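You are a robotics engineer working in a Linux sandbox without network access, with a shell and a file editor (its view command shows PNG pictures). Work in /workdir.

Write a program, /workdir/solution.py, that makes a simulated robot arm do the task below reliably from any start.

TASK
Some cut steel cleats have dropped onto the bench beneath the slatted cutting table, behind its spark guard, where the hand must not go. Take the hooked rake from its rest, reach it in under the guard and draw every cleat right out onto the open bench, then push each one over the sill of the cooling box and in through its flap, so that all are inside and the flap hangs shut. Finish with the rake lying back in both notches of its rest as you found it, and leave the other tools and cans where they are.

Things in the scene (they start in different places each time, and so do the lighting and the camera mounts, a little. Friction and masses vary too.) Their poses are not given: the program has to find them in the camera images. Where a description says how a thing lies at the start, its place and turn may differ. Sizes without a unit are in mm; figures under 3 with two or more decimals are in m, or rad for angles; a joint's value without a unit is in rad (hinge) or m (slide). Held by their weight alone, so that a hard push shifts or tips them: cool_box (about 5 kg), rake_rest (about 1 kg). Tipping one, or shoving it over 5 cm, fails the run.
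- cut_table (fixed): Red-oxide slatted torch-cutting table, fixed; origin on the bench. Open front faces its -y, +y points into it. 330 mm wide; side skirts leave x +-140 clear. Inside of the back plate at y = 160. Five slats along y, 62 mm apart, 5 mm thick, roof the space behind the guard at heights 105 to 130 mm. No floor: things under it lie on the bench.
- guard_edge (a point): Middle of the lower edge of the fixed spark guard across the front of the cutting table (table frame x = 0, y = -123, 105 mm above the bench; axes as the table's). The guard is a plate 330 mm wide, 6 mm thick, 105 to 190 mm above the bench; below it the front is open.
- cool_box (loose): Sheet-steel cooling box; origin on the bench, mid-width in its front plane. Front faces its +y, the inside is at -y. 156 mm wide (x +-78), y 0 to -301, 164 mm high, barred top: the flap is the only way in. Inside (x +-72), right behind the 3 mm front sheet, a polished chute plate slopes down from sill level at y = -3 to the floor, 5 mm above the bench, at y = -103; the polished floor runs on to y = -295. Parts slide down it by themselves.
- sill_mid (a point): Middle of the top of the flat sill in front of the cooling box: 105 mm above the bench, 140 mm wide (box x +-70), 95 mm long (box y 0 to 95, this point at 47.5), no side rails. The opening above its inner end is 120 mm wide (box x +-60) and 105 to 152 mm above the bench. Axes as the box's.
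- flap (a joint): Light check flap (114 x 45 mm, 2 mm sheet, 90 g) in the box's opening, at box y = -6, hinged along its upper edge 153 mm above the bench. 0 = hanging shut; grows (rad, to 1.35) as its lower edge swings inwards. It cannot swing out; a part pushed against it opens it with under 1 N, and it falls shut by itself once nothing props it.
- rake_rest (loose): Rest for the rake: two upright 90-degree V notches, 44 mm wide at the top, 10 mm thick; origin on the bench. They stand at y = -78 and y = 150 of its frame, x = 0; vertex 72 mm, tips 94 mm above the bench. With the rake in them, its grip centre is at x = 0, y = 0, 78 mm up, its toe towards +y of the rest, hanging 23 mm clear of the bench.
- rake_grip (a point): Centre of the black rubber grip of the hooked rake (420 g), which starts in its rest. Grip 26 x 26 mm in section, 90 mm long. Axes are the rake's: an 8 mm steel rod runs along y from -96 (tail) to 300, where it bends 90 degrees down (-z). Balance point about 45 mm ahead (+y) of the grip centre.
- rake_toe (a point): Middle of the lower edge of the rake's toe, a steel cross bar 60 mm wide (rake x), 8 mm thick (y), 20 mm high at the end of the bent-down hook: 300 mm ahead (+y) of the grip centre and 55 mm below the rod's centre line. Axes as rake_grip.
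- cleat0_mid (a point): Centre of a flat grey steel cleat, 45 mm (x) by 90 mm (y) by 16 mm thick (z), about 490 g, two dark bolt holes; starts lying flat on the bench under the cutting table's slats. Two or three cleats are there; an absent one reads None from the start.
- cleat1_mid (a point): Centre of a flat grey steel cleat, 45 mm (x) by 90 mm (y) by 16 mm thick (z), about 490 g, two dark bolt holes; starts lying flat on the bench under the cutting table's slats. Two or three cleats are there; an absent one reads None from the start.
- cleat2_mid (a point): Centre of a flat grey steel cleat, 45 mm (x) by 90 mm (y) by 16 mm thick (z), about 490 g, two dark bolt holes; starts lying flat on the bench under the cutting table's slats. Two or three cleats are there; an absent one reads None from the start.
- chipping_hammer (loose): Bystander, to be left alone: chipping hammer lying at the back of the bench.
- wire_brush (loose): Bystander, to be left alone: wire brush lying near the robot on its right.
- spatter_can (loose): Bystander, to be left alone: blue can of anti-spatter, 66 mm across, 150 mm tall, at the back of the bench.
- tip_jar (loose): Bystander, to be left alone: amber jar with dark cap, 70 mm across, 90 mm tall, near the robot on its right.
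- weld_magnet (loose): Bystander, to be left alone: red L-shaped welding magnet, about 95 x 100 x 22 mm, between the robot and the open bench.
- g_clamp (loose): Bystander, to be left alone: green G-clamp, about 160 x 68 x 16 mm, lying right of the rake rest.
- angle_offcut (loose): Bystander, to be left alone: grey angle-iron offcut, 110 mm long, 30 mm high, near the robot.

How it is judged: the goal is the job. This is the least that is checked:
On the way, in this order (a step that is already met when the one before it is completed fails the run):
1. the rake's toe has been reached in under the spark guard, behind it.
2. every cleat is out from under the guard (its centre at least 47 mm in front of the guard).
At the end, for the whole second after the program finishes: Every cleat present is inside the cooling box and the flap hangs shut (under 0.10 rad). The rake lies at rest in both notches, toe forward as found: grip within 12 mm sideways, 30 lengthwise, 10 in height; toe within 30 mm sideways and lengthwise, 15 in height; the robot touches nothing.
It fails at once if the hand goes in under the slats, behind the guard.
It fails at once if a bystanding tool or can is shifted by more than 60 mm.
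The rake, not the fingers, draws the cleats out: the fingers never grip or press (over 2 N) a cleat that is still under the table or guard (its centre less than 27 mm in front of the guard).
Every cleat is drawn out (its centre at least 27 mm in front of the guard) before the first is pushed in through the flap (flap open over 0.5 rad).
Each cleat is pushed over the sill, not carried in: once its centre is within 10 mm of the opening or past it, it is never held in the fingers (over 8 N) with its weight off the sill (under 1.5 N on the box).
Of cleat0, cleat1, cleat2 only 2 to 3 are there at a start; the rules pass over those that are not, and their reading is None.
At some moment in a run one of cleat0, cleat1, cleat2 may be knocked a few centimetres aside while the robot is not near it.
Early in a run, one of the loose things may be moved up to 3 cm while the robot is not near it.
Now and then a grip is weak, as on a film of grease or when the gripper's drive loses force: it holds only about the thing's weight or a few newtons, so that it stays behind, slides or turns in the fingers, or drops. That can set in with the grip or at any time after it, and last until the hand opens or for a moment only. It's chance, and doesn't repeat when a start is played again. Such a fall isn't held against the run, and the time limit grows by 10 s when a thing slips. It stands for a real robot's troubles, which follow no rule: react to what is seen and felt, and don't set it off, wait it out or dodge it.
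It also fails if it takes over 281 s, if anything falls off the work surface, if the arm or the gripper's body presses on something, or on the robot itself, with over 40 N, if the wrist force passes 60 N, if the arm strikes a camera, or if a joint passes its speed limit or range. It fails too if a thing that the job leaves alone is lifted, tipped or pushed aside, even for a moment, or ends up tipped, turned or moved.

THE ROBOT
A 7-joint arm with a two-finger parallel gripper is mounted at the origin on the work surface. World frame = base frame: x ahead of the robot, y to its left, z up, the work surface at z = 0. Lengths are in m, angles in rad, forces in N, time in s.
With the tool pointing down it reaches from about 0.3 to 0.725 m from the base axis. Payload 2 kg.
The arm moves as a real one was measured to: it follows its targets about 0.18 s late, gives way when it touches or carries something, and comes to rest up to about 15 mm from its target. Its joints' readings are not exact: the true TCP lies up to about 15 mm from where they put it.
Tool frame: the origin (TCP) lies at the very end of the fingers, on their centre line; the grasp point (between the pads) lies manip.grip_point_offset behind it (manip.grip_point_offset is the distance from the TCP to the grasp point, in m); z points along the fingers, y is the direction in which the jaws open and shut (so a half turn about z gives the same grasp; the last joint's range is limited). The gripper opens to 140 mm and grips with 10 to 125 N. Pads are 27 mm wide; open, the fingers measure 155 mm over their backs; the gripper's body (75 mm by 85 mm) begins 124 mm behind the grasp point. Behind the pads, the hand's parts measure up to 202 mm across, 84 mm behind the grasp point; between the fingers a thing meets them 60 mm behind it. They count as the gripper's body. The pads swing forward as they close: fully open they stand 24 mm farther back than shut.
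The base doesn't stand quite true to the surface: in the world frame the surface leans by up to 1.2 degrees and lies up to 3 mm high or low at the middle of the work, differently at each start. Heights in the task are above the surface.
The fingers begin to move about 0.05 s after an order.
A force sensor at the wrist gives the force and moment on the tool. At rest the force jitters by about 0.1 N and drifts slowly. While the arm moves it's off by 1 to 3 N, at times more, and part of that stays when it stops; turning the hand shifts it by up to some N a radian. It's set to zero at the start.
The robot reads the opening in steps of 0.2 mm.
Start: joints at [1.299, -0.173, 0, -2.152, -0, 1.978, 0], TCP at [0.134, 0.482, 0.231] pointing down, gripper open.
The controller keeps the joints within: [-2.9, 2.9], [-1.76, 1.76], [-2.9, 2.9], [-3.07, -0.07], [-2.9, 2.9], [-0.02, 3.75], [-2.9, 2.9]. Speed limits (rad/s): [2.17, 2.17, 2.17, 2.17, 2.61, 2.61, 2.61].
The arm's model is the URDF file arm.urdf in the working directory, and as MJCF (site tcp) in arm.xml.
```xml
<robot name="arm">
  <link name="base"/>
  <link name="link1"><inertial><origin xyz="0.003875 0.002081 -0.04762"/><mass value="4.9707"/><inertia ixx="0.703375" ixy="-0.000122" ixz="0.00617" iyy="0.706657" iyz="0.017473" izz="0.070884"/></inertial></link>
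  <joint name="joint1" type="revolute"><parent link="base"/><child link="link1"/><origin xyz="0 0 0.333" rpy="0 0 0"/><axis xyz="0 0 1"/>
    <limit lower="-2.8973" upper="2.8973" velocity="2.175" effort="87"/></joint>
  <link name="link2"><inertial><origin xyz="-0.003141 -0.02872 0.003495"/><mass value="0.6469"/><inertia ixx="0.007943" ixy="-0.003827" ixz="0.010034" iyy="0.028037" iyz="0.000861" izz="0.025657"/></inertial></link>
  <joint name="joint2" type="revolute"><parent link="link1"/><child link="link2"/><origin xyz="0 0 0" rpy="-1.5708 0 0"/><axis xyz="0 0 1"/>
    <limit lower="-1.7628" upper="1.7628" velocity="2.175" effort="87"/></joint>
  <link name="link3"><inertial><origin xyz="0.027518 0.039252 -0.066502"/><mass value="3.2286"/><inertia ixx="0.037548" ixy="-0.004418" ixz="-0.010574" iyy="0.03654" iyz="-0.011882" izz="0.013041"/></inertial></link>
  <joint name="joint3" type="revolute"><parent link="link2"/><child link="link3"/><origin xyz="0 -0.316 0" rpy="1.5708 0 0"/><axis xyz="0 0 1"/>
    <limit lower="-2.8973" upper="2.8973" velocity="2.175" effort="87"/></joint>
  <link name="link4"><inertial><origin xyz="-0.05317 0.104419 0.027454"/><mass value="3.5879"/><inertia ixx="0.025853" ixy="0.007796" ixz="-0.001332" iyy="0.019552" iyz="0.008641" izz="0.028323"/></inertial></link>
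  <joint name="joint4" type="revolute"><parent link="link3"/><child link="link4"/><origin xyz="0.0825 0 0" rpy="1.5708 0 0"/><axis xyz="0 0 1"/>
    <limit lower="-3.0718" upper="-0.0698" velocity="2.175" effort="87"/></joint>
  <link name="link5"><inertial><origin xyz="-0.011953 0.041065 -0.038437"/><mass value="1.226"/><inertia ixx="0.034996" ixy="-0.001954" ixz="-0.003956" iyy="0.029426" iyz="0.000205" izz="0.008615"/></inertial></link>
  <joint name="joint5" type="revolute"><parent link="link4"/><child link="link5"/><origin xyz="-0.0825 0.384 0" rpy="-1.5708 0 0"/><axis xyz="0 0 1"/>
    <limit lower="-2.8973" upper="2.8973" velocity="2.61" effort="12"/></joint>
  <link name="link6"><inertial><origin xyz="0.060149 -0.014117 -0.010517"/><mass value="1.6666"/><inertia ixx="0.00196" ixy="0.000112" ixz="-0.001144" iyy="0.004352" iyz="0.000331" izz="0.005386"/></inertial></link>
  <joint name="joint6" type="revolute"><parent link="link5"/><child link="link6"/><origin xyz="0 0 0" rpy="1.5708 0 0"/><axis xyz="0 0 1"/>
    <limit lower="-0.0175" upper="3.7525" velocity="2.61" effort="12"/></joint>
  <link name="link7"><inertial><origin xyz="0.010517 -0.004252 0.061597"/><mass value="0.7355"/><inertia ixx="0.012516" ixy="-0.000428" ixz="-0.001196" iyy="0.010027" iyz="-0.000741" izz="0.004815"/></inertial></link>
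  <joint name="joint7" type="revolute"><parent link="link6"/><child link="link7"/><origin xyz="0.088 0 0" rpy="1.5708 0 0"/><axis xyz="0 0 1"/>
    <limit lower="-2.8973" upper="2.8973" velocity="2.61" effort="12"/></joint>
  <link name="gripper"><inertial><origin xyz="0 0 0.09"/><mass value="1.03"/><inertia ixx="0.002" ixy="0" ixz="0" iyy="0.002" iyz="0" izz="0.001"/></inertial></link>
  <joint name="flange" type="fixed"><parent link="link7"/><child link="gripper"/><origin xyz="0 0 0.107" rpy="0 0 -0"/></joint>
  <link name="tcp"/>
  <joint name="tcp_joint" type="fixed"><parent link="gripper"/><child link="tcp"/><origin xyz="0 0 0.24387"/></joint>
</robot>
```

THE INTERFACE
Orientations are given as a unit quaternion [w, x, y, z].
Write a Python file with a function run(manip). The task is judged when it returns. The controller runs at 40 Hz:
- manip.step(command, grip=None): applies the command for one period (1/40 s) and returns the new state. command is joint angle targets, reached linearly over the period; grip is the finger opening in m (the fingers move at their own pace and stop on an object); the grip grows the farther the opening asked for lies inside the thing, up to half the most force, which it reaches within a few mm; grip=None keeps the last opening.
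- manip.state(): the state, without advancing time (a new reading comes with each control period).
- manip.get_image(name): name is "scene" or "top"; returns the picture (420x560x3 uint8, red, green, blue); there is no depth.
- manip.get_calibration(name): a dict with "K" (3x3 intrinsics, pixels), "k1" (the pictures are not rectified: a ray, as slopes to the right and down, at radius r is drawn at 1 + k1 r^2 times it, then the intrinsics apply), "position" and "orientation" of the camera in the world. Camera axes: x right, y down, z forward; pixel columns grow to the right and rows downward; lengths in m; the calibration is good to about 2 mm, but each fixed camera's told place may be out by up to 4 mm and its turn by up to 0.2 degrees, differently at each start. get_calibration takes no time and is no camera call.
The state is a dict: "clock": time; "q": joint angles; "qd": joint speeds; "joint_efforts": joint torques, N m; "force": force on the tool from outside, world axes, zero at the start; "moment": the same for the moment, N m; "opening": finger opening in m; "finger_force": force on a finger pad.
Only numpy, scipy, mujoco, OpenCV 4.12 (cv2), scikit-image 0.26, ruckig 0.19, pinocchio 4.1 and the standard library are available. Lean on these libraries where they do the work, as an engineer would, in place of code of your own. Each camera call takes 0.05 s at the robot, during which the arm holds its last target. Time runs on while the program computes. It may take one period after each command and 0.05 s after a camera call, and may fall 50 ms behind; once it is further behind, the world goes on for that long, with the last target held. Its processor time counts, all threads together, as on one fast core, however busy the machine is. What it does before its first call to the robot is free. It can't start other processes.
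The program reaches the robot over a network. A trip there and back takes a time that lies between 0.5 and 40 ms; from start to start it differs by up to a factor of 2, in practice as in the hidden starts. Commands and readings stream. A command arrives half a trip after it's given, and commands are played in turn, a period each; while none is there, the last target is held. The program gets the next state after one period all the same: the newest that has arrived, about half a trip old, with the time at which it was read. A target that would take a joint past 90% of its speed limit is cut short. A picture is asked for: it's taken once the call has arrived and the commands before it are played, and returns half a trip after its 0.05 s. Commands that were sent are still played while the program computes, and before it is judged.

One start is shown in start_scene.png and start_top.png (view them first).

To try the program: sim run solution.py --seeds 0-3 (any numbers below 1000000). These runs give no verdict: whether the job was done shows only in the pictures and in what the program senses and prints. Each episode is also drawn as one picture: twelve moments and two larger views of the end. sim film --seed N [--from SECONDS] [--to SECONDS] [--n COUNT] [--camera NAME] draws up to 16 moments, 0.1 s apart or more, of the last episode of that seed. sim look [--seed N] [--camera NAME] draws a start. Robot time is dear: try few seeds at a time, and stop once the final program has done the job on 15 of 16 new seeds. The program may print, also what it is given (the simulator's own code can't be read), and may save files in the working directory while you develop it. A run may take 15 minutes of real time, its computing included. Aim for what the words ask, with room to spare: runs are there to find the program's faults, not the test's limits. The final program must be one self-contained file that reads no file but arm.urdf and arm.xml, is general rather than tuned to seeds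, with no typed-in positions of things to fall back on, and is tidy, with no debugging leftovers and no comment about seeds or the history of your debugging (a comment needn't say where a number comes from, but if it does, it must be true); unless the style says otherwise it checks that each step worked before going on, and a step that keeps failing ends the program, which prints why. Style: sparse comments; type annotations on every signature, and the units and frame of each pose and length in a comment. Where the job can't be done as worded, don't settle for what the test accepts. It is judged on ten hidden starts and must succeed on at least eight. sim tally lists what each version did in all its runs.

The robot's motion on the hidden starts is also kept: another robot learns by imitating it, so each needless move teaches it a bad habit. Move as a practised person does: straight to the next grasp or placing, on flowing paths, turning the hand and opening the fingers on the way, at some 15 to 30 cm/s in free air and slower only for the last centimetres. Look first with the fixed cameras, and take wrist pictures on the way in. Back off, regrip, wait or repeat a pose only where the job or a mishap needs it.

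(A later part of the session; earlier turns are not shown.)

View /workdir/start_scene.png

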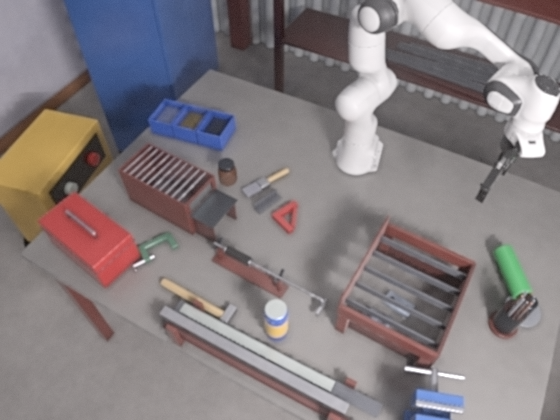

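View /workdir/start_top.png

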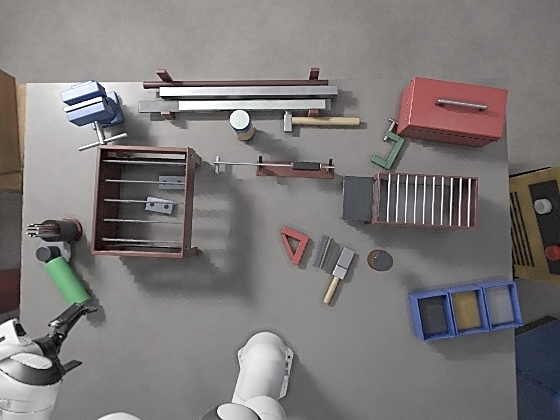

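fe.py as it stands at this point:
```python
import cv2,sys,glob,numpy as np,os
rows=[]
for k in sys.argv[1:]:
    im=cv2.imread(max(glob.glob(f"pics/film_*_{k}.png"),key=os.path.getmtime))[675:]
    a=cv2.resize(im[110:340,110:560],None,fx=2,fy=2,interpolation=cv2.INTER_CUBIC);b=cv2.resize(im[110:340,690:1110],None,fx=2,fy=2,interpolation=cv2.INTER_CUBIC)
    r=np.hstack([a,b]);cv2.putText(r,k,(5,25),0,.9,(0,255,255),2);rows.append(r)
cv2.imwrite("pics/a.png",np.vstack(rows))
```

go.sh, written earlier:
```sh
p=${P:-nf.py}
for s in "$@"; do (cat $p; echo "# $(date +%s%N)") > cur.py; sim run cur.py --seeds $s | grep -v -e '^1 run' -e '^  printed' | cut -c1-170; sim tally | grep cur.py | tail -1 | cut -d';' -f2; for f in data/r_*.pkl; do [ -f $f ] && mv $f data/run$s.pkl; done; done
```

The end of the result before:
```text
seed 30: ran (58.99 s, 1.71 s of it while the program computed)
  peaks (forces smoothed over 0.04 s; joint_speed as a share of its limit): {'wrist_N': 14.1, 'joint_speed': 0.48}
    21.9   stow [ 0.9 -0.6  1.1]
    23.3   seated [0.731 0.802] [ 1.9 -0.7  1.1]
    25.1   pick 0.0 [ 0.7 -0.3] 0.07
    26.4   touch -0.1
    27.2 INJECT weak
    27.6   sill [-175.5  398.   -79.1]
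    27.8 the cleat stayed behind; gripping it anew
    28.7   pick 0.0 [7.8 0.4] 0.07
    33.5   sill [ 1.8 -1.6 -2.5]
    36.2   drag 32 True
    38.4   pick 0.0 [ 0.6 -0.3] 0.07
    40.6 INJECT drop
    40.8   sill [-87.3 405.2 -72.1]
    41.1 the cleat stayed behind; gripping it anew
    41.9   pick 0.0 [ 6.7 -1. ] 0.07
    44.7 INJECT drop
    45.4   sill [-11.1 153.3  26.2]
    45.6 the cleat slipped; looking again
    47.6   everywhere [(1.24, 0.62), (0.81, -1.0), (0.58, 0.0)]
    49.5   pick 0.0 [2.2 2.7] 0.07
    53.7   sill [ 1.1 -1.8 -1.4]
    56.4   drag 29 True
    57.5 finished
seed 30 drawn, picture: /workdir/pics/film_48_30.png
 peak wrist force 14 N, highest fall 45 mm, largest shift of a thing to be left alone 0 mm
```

```bash
cd /workdir && md5sum solution.py; sim run solution.py --seeds 200-203 | grep -v -e drawn -e printed; python fe.py 200 201 202 203; sim tally | tail -1
```

View /workdir/pics/a.png

```text
180a653815b69c60105752856946f017  solution.py
seed 200: ran (45.51 s, 1.23 s of it while the program computed)
  peaks (forces smoothed over 0.04 s; joint_speed as a share of its limit): {'wrist_N': 13.81, 'joint_speed': 0.49}
    finished
seed 201: ran (61.0 s, 2.45 s of it while the program computed)
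  peaks (forces smoothed over 0.04 s; joint_speed as a share of its limit): {'wrist_N': 9.49, 'joint_speed': 0.62}
    finished
seed 202: ran (52.23 s, 1.32 s of it while the program computed)
  peaks (forces smoothed over 0.04 s; joint_speed as a share of its limit): {'wrist_N': 12.11, 'joint_speed': 0.48}
    the cleat stayed behind; gripping it anew
    the cleat stayed behind; gripping it anew
    finished
seed 203: ran (60.23 s, 3.38 s of it while the program computed)
  peaks (forces smoothed over 0.04 s; joint_speed as a share of its limit): {'wrist_N': 16.73, 'joint_speed': 0.48}
    the rake caught on something; taking it up again
    finished
4 run
version 25, solution.py as it stands: 4 runs, on seeds 200-203; peak wrist force 17 N, highest fall 21 mm, largest shift of a thing to be left alone 0 mm
```

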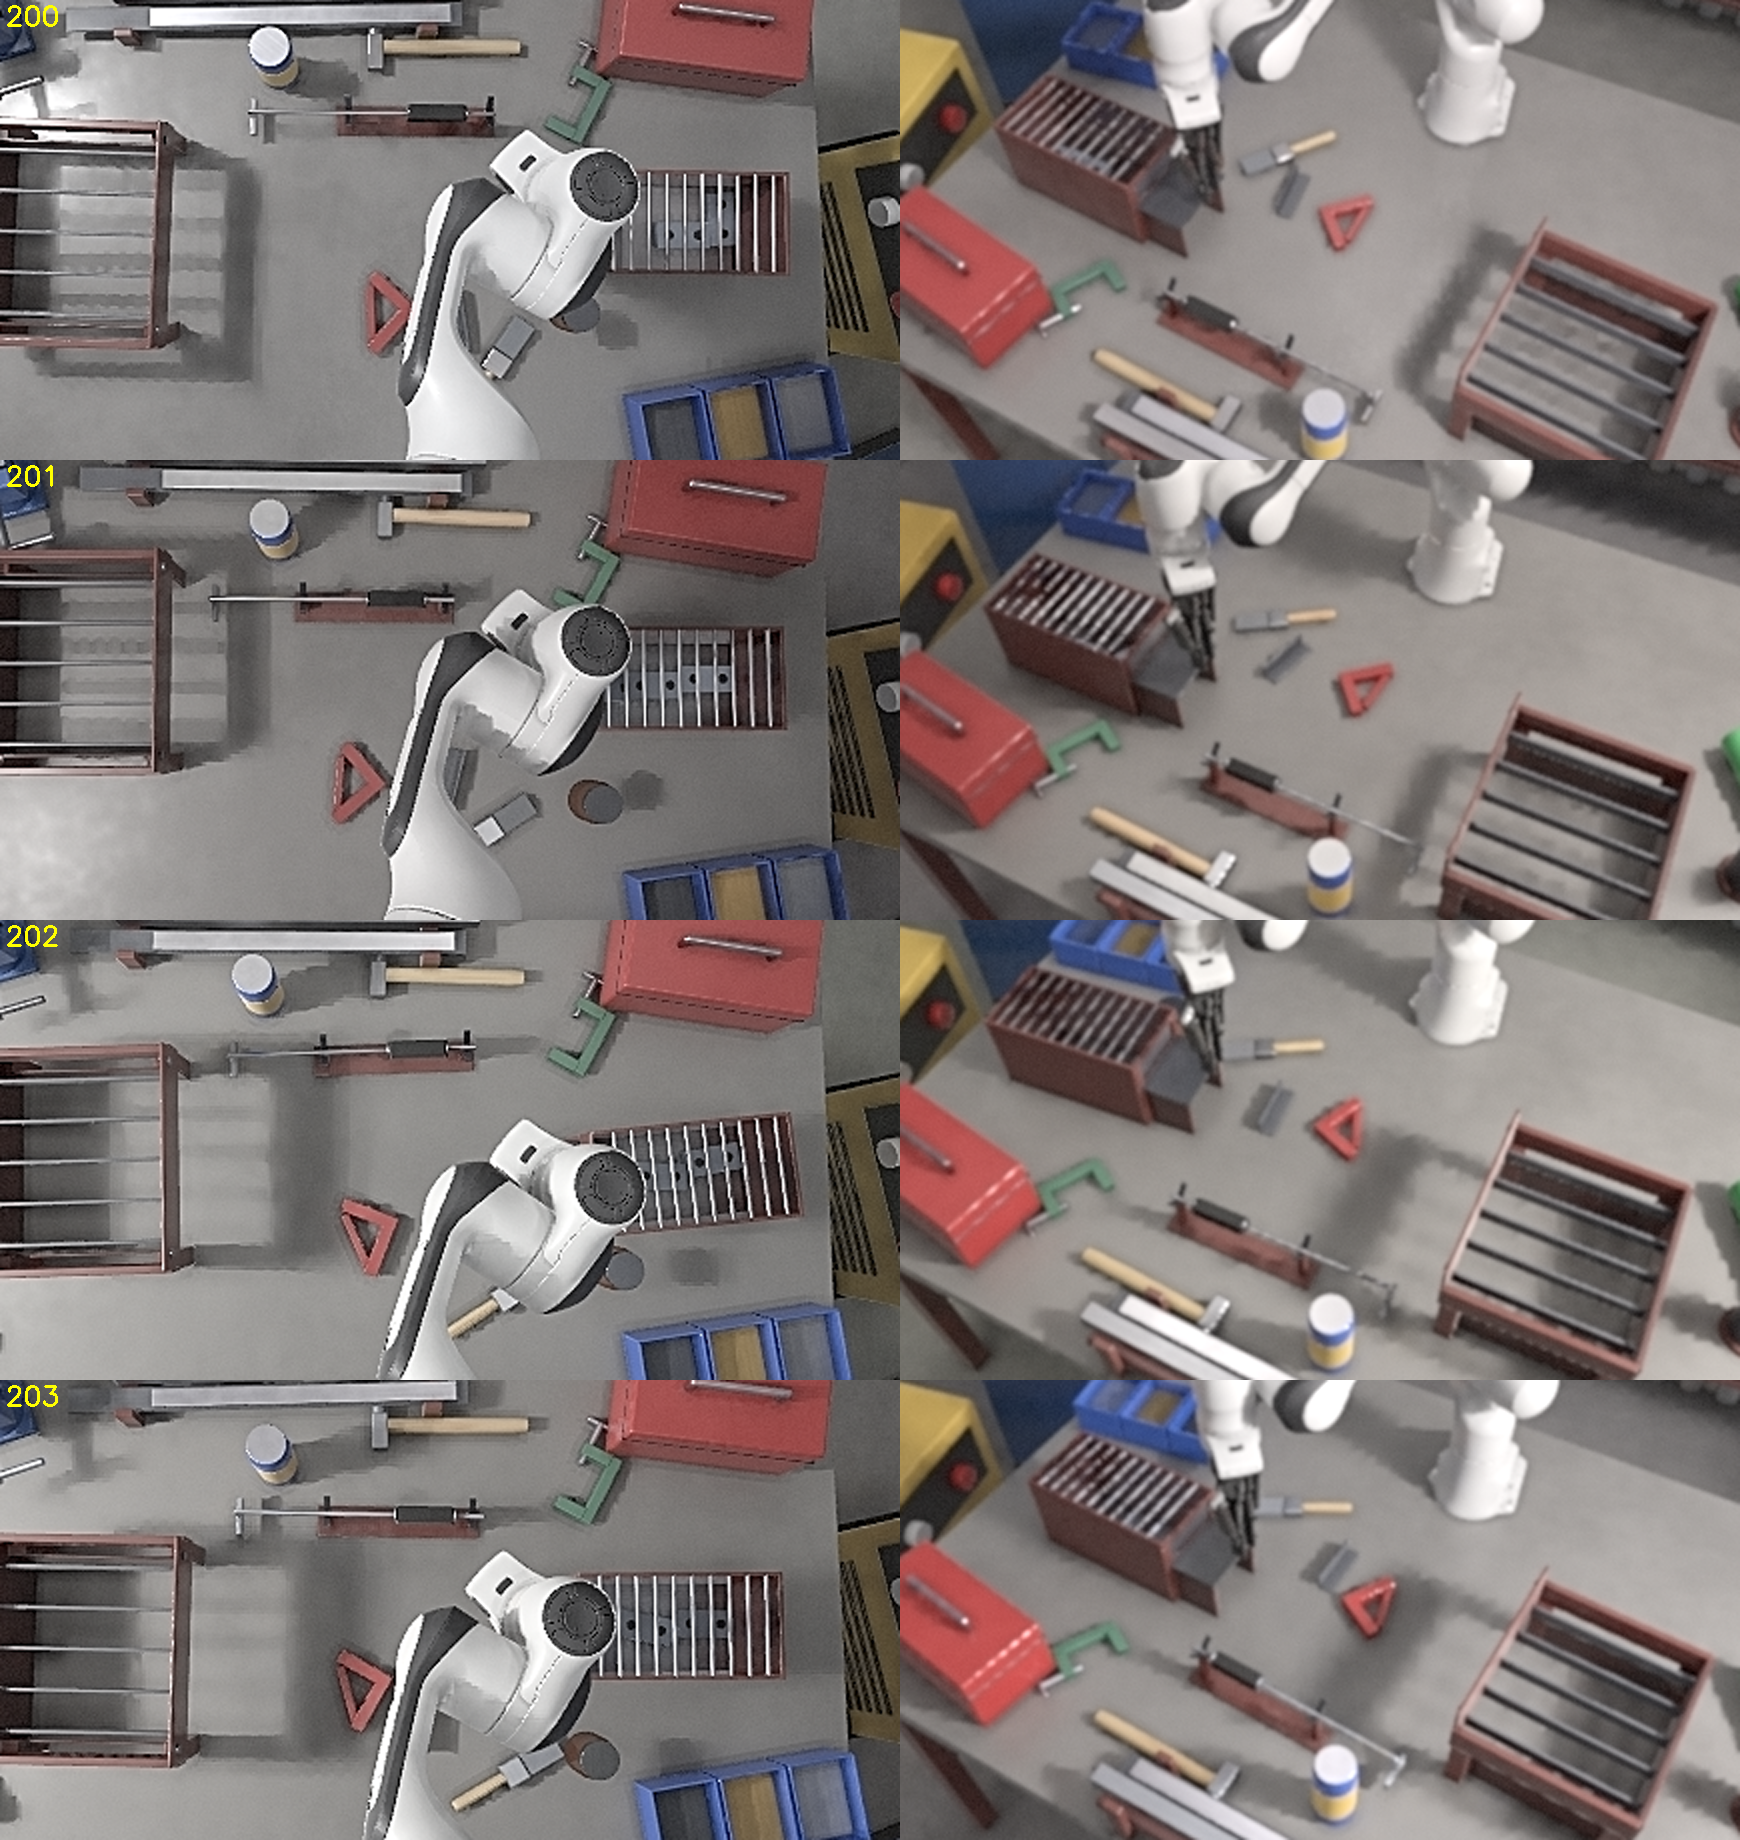

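```bash
cd /workdir && python - <<'E'
import pickle,numpy as np
for k in list(range(20,30))+[1,9,103]:
    L=pickle.load(open(f"/workdir/data/run{k}.pkl","rb"))["log"]
    t=np.array([l["s"]["clock"] for l in L]);f=np.array([l["s"]["finger_force"] for l in L]);g=np.array([l["g"] for l in L]);o=np.array([l["s"]["opening"] for l in L])
    m=(abs(g-.03)<1e-6)&(f<40)
    if m.sum()>1: print(k,t[m][[0,-1]].round(1),m.sum(),f[m].min().round(1),f[m].max().round(1))
E
sim film --seed 203 --from 8 --to 23 --n 16 --camera top
```

```text
22 [41.5 42.1] 25 9.2 27.8
24 [42.5 42.9] 17 0.0 0.0
picture: /workdir/pics/part_4_203.png
```

View /workdir/pics/part_4_203.png

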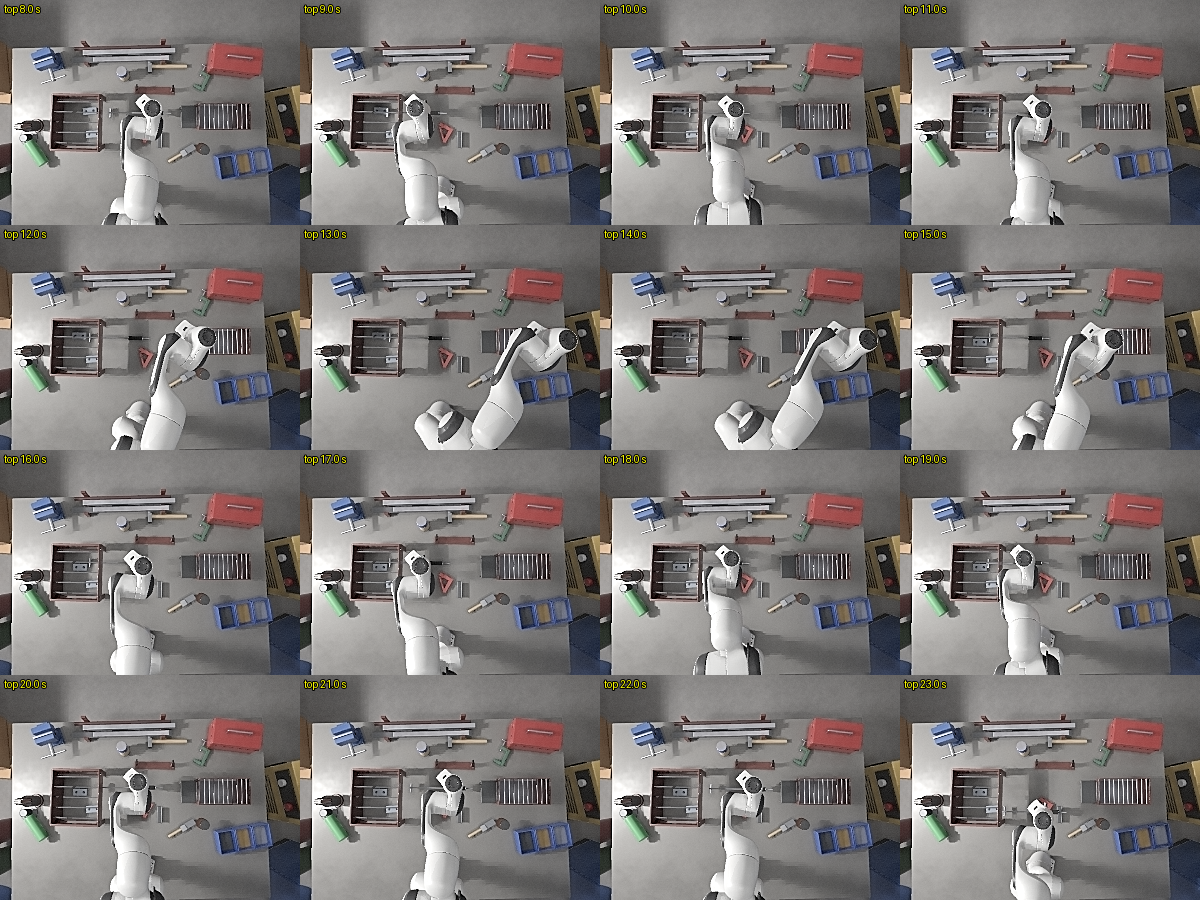

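```bash
cd /workdir && md5sum solution.py; sh go.sh 203 202
```

```text
180a653815b69c60105752856946f017  solution.py
seed 203: ran (47.02 s, 1.48 s of it while the program computed)
  peaks (forces smoothed over 0.04 s; joint_speed as a share of its limit): {'wrist_N': 16.52, 'joint_speed': 0.47}
    5.5   grasp [  0.3  26.9 -17. ]
    7.4   hold 0.56 [-3.2 -0.5 -1.5]
    10.0   toe touch -1.9
    13.1   hold 0.52 [-1.2  3.9 -3.6]
    16.1   toe touch -1.7
    19.0   hold 0.55 [-5.2  1.7 -7.4]
    21.7   stow [ 1.  -1.  -0.3]
    23.1   seated [0.726 0.82 ] [0.8 0.9 0.4]
    25.0   pick 0.0 [0.2 0.9] 0.07
    26.4   touch -0.4
    29.6   sill [-2.2 -2.2 12.7]
    29.9 the cleat slipped; looking again
    31.5   everywhere [(1.32, 0.61), (0.83, -0.27), (0.69, 0.0)]
    34.8   drag 28 True
    37.0   pick 0.0 [3.9 0.1] 0.07
    41.6   sill [ 0.2 -2.9  3.1]
    44.4   drag 27 True
    45.5 finished
seed 203 drawn, picture: /workdir/pics/film_53_203.png
 peak wrist force 16 N, highest fall 19 mm, largest shift of a thing to be left alone 0 mm
seed 202: ran (45.54 s, 1.29 s of it while the program computed)
  peaks (forces smoothed over 0.04 s; joint_speed as a share of its limit): {'wrist_N': 12.18, 'joint_speed': 0.47}
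    5.5   grasp [ -0.1  27.2 -15.6]
    7.6   hold 0.52 [ 2.6  0.4 -2.2]
    10.1   toe touch 2.1
    13.4   hold 0.47 [ 2.   0.  -4.2]
    16.3   toe touch 2.0
    19.4   hold 0.48 [ 2.7 -1.2  2.1]
    22.0   stow [ 0.9 -1.  -0.2]
    23.4   seated [0.683 0.687] [ 1.7 -1.1 -0.2]
    25.2   pick 0.0 [ 0.2 -0.1] 0.07
    26.6   touch -1.6
    30.2   sill [ 0.8 -1.9 -2.5]
    33.0   drag 31 True
    35.3   pick 0.0 [0.  0.1] 0.07
    40.3   sill [ 0.4 -1.9 -1.6]
    43.0   drag 27 True
    44.0 finished
seed 202 drawn, picture: /workdir/pics/film_54_202.png
 peak wrist force 12 N, highest fall 18 mm, largest shift of a thing to be left alone 0 mm
```

```bash
cd /workdir && python plot.py 203 25.5 36 a
```

View /workdir/pics/a.png

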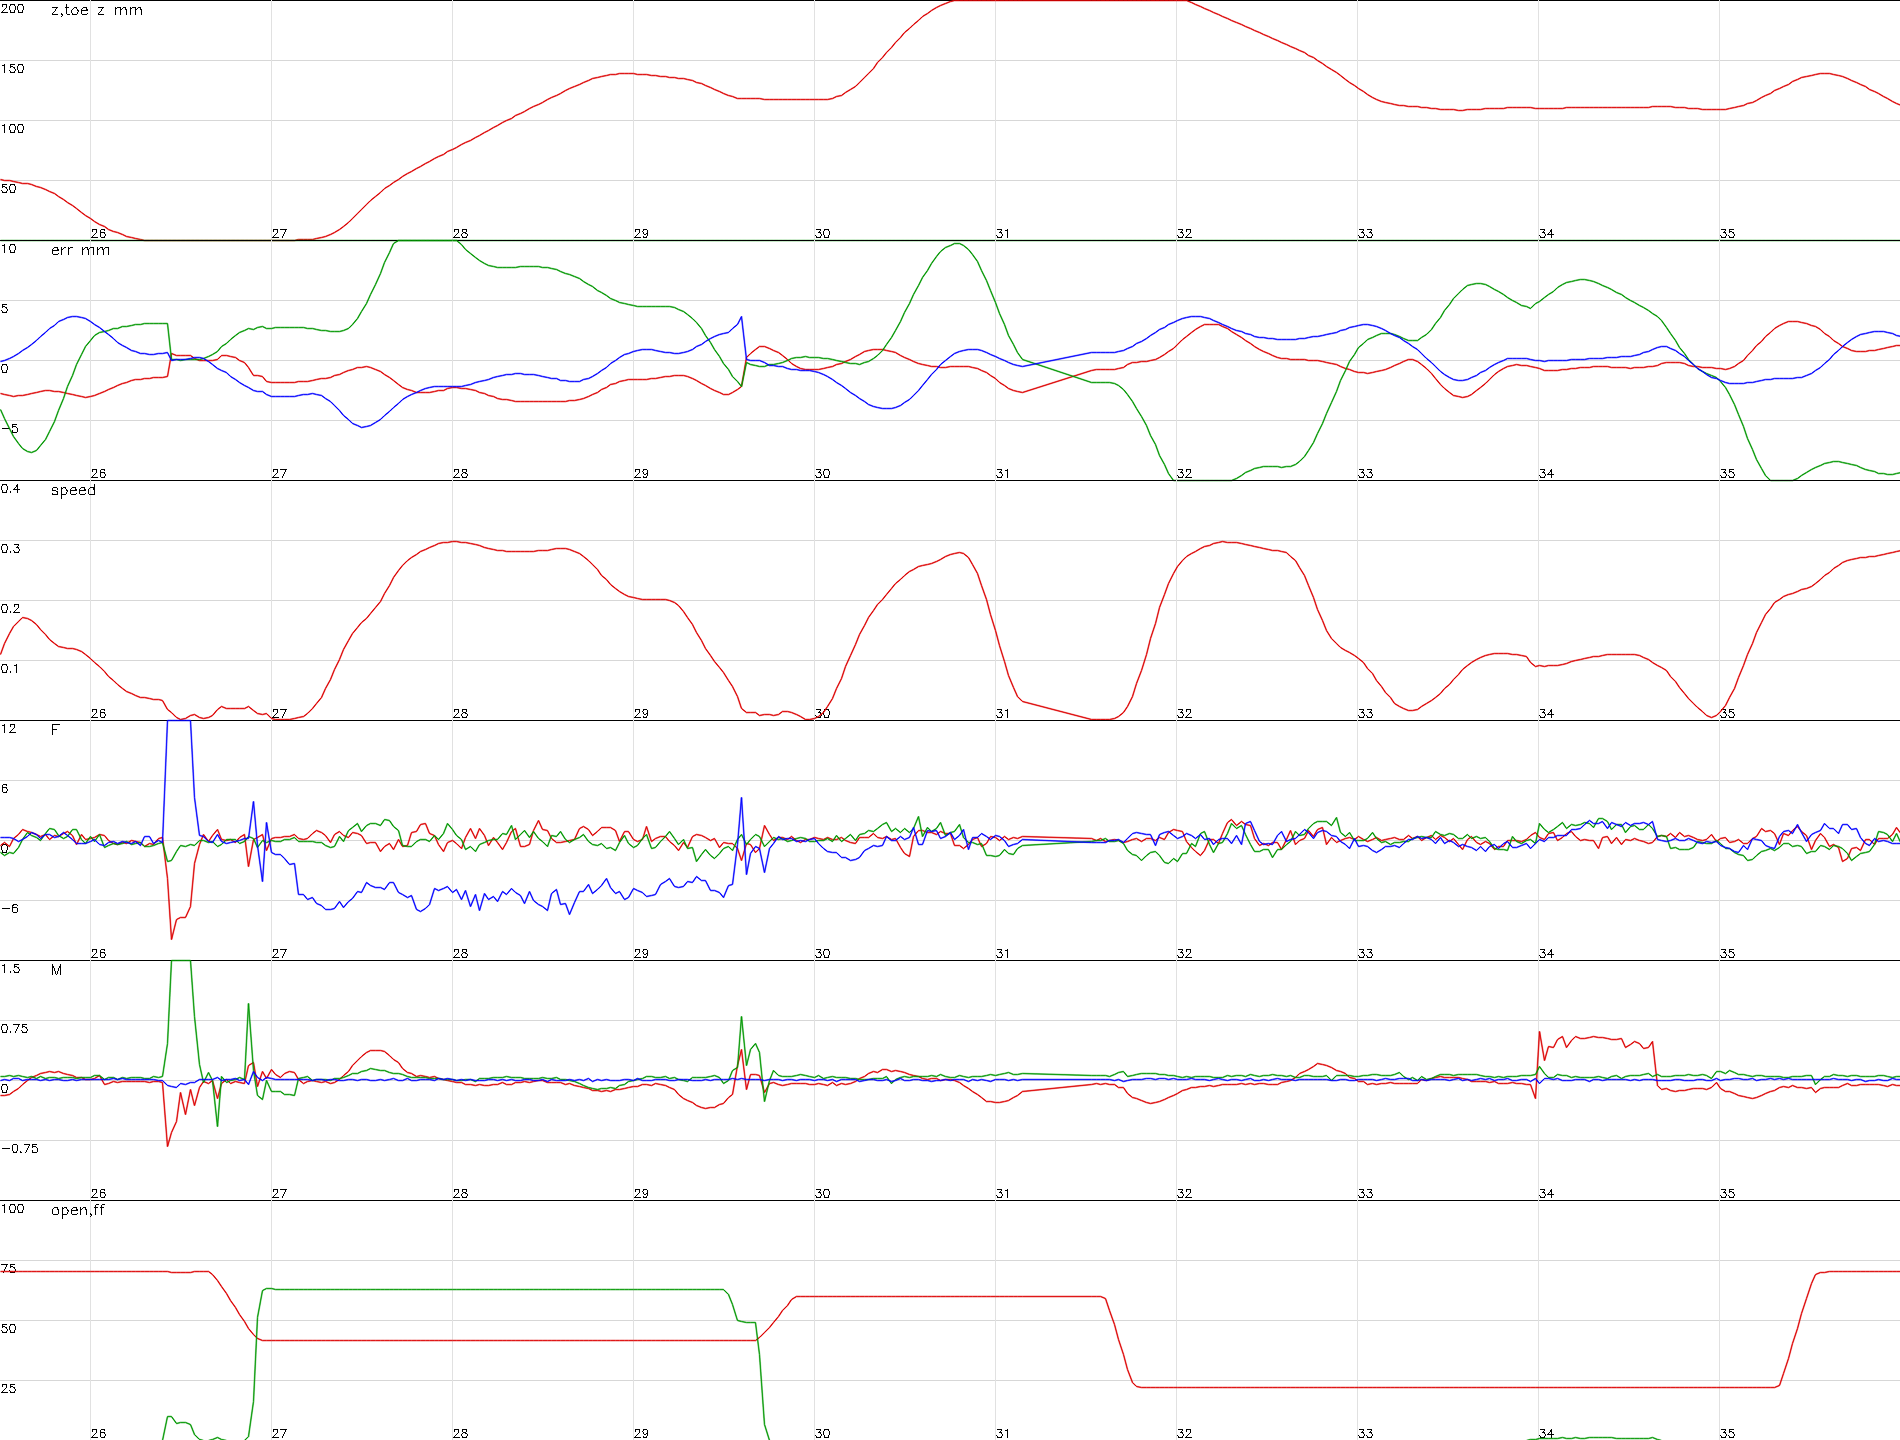

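```bash
cd /workdir && sim run solution.py --seeds 204-207 | grep -v -e drawn -e printed; python fe.py 204 205 206 207; sim tally | grep "as it stands"
```

View /workdir/pics/a.png

```text
seed 204: ran (63.53 s, 1.47 s of it while the program computed)
  peaks (forces smoothed over 0.04 s; joint_speed as a share of its limit): {'wrist_N': 16.94, 'joint_speed': 0.49}
    finished
seed 205: ran (60.49 s, 1.76 s of it while the program computed)
  peaks (forces smoothed over 0.04 s; joint_speed as a share of its limit): {'wrist_N': 8.02, 'joint_speed': 0.63}
    finished
seed 206: ran (55.8 s, 1.47 s of it while the program computed)
  peaks (forces smoothed over 0.04 s; joint_speed as a share of its limit): {'wrist_N': 31.07, 'joint_speed': 0.49}
    the cleat stayed behind; gripping it anew
    the hand ran into something; looking again
    finished
seed 207: ran (61.86 s, 1.51 s of it while the program computed)
  peaks (forces smoothed over 0.04 s; joint_speed as a share of its limit): {'wrist_N': 12.14, 'joint_speed': 0.45}
    finished
4 run
version 25, solution.py as it stands: 8 runs, on seeds 200-207; peak wrist force 31 N, highest fall 24 mm, largest shift of a thing to be left alone 0 mm
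```

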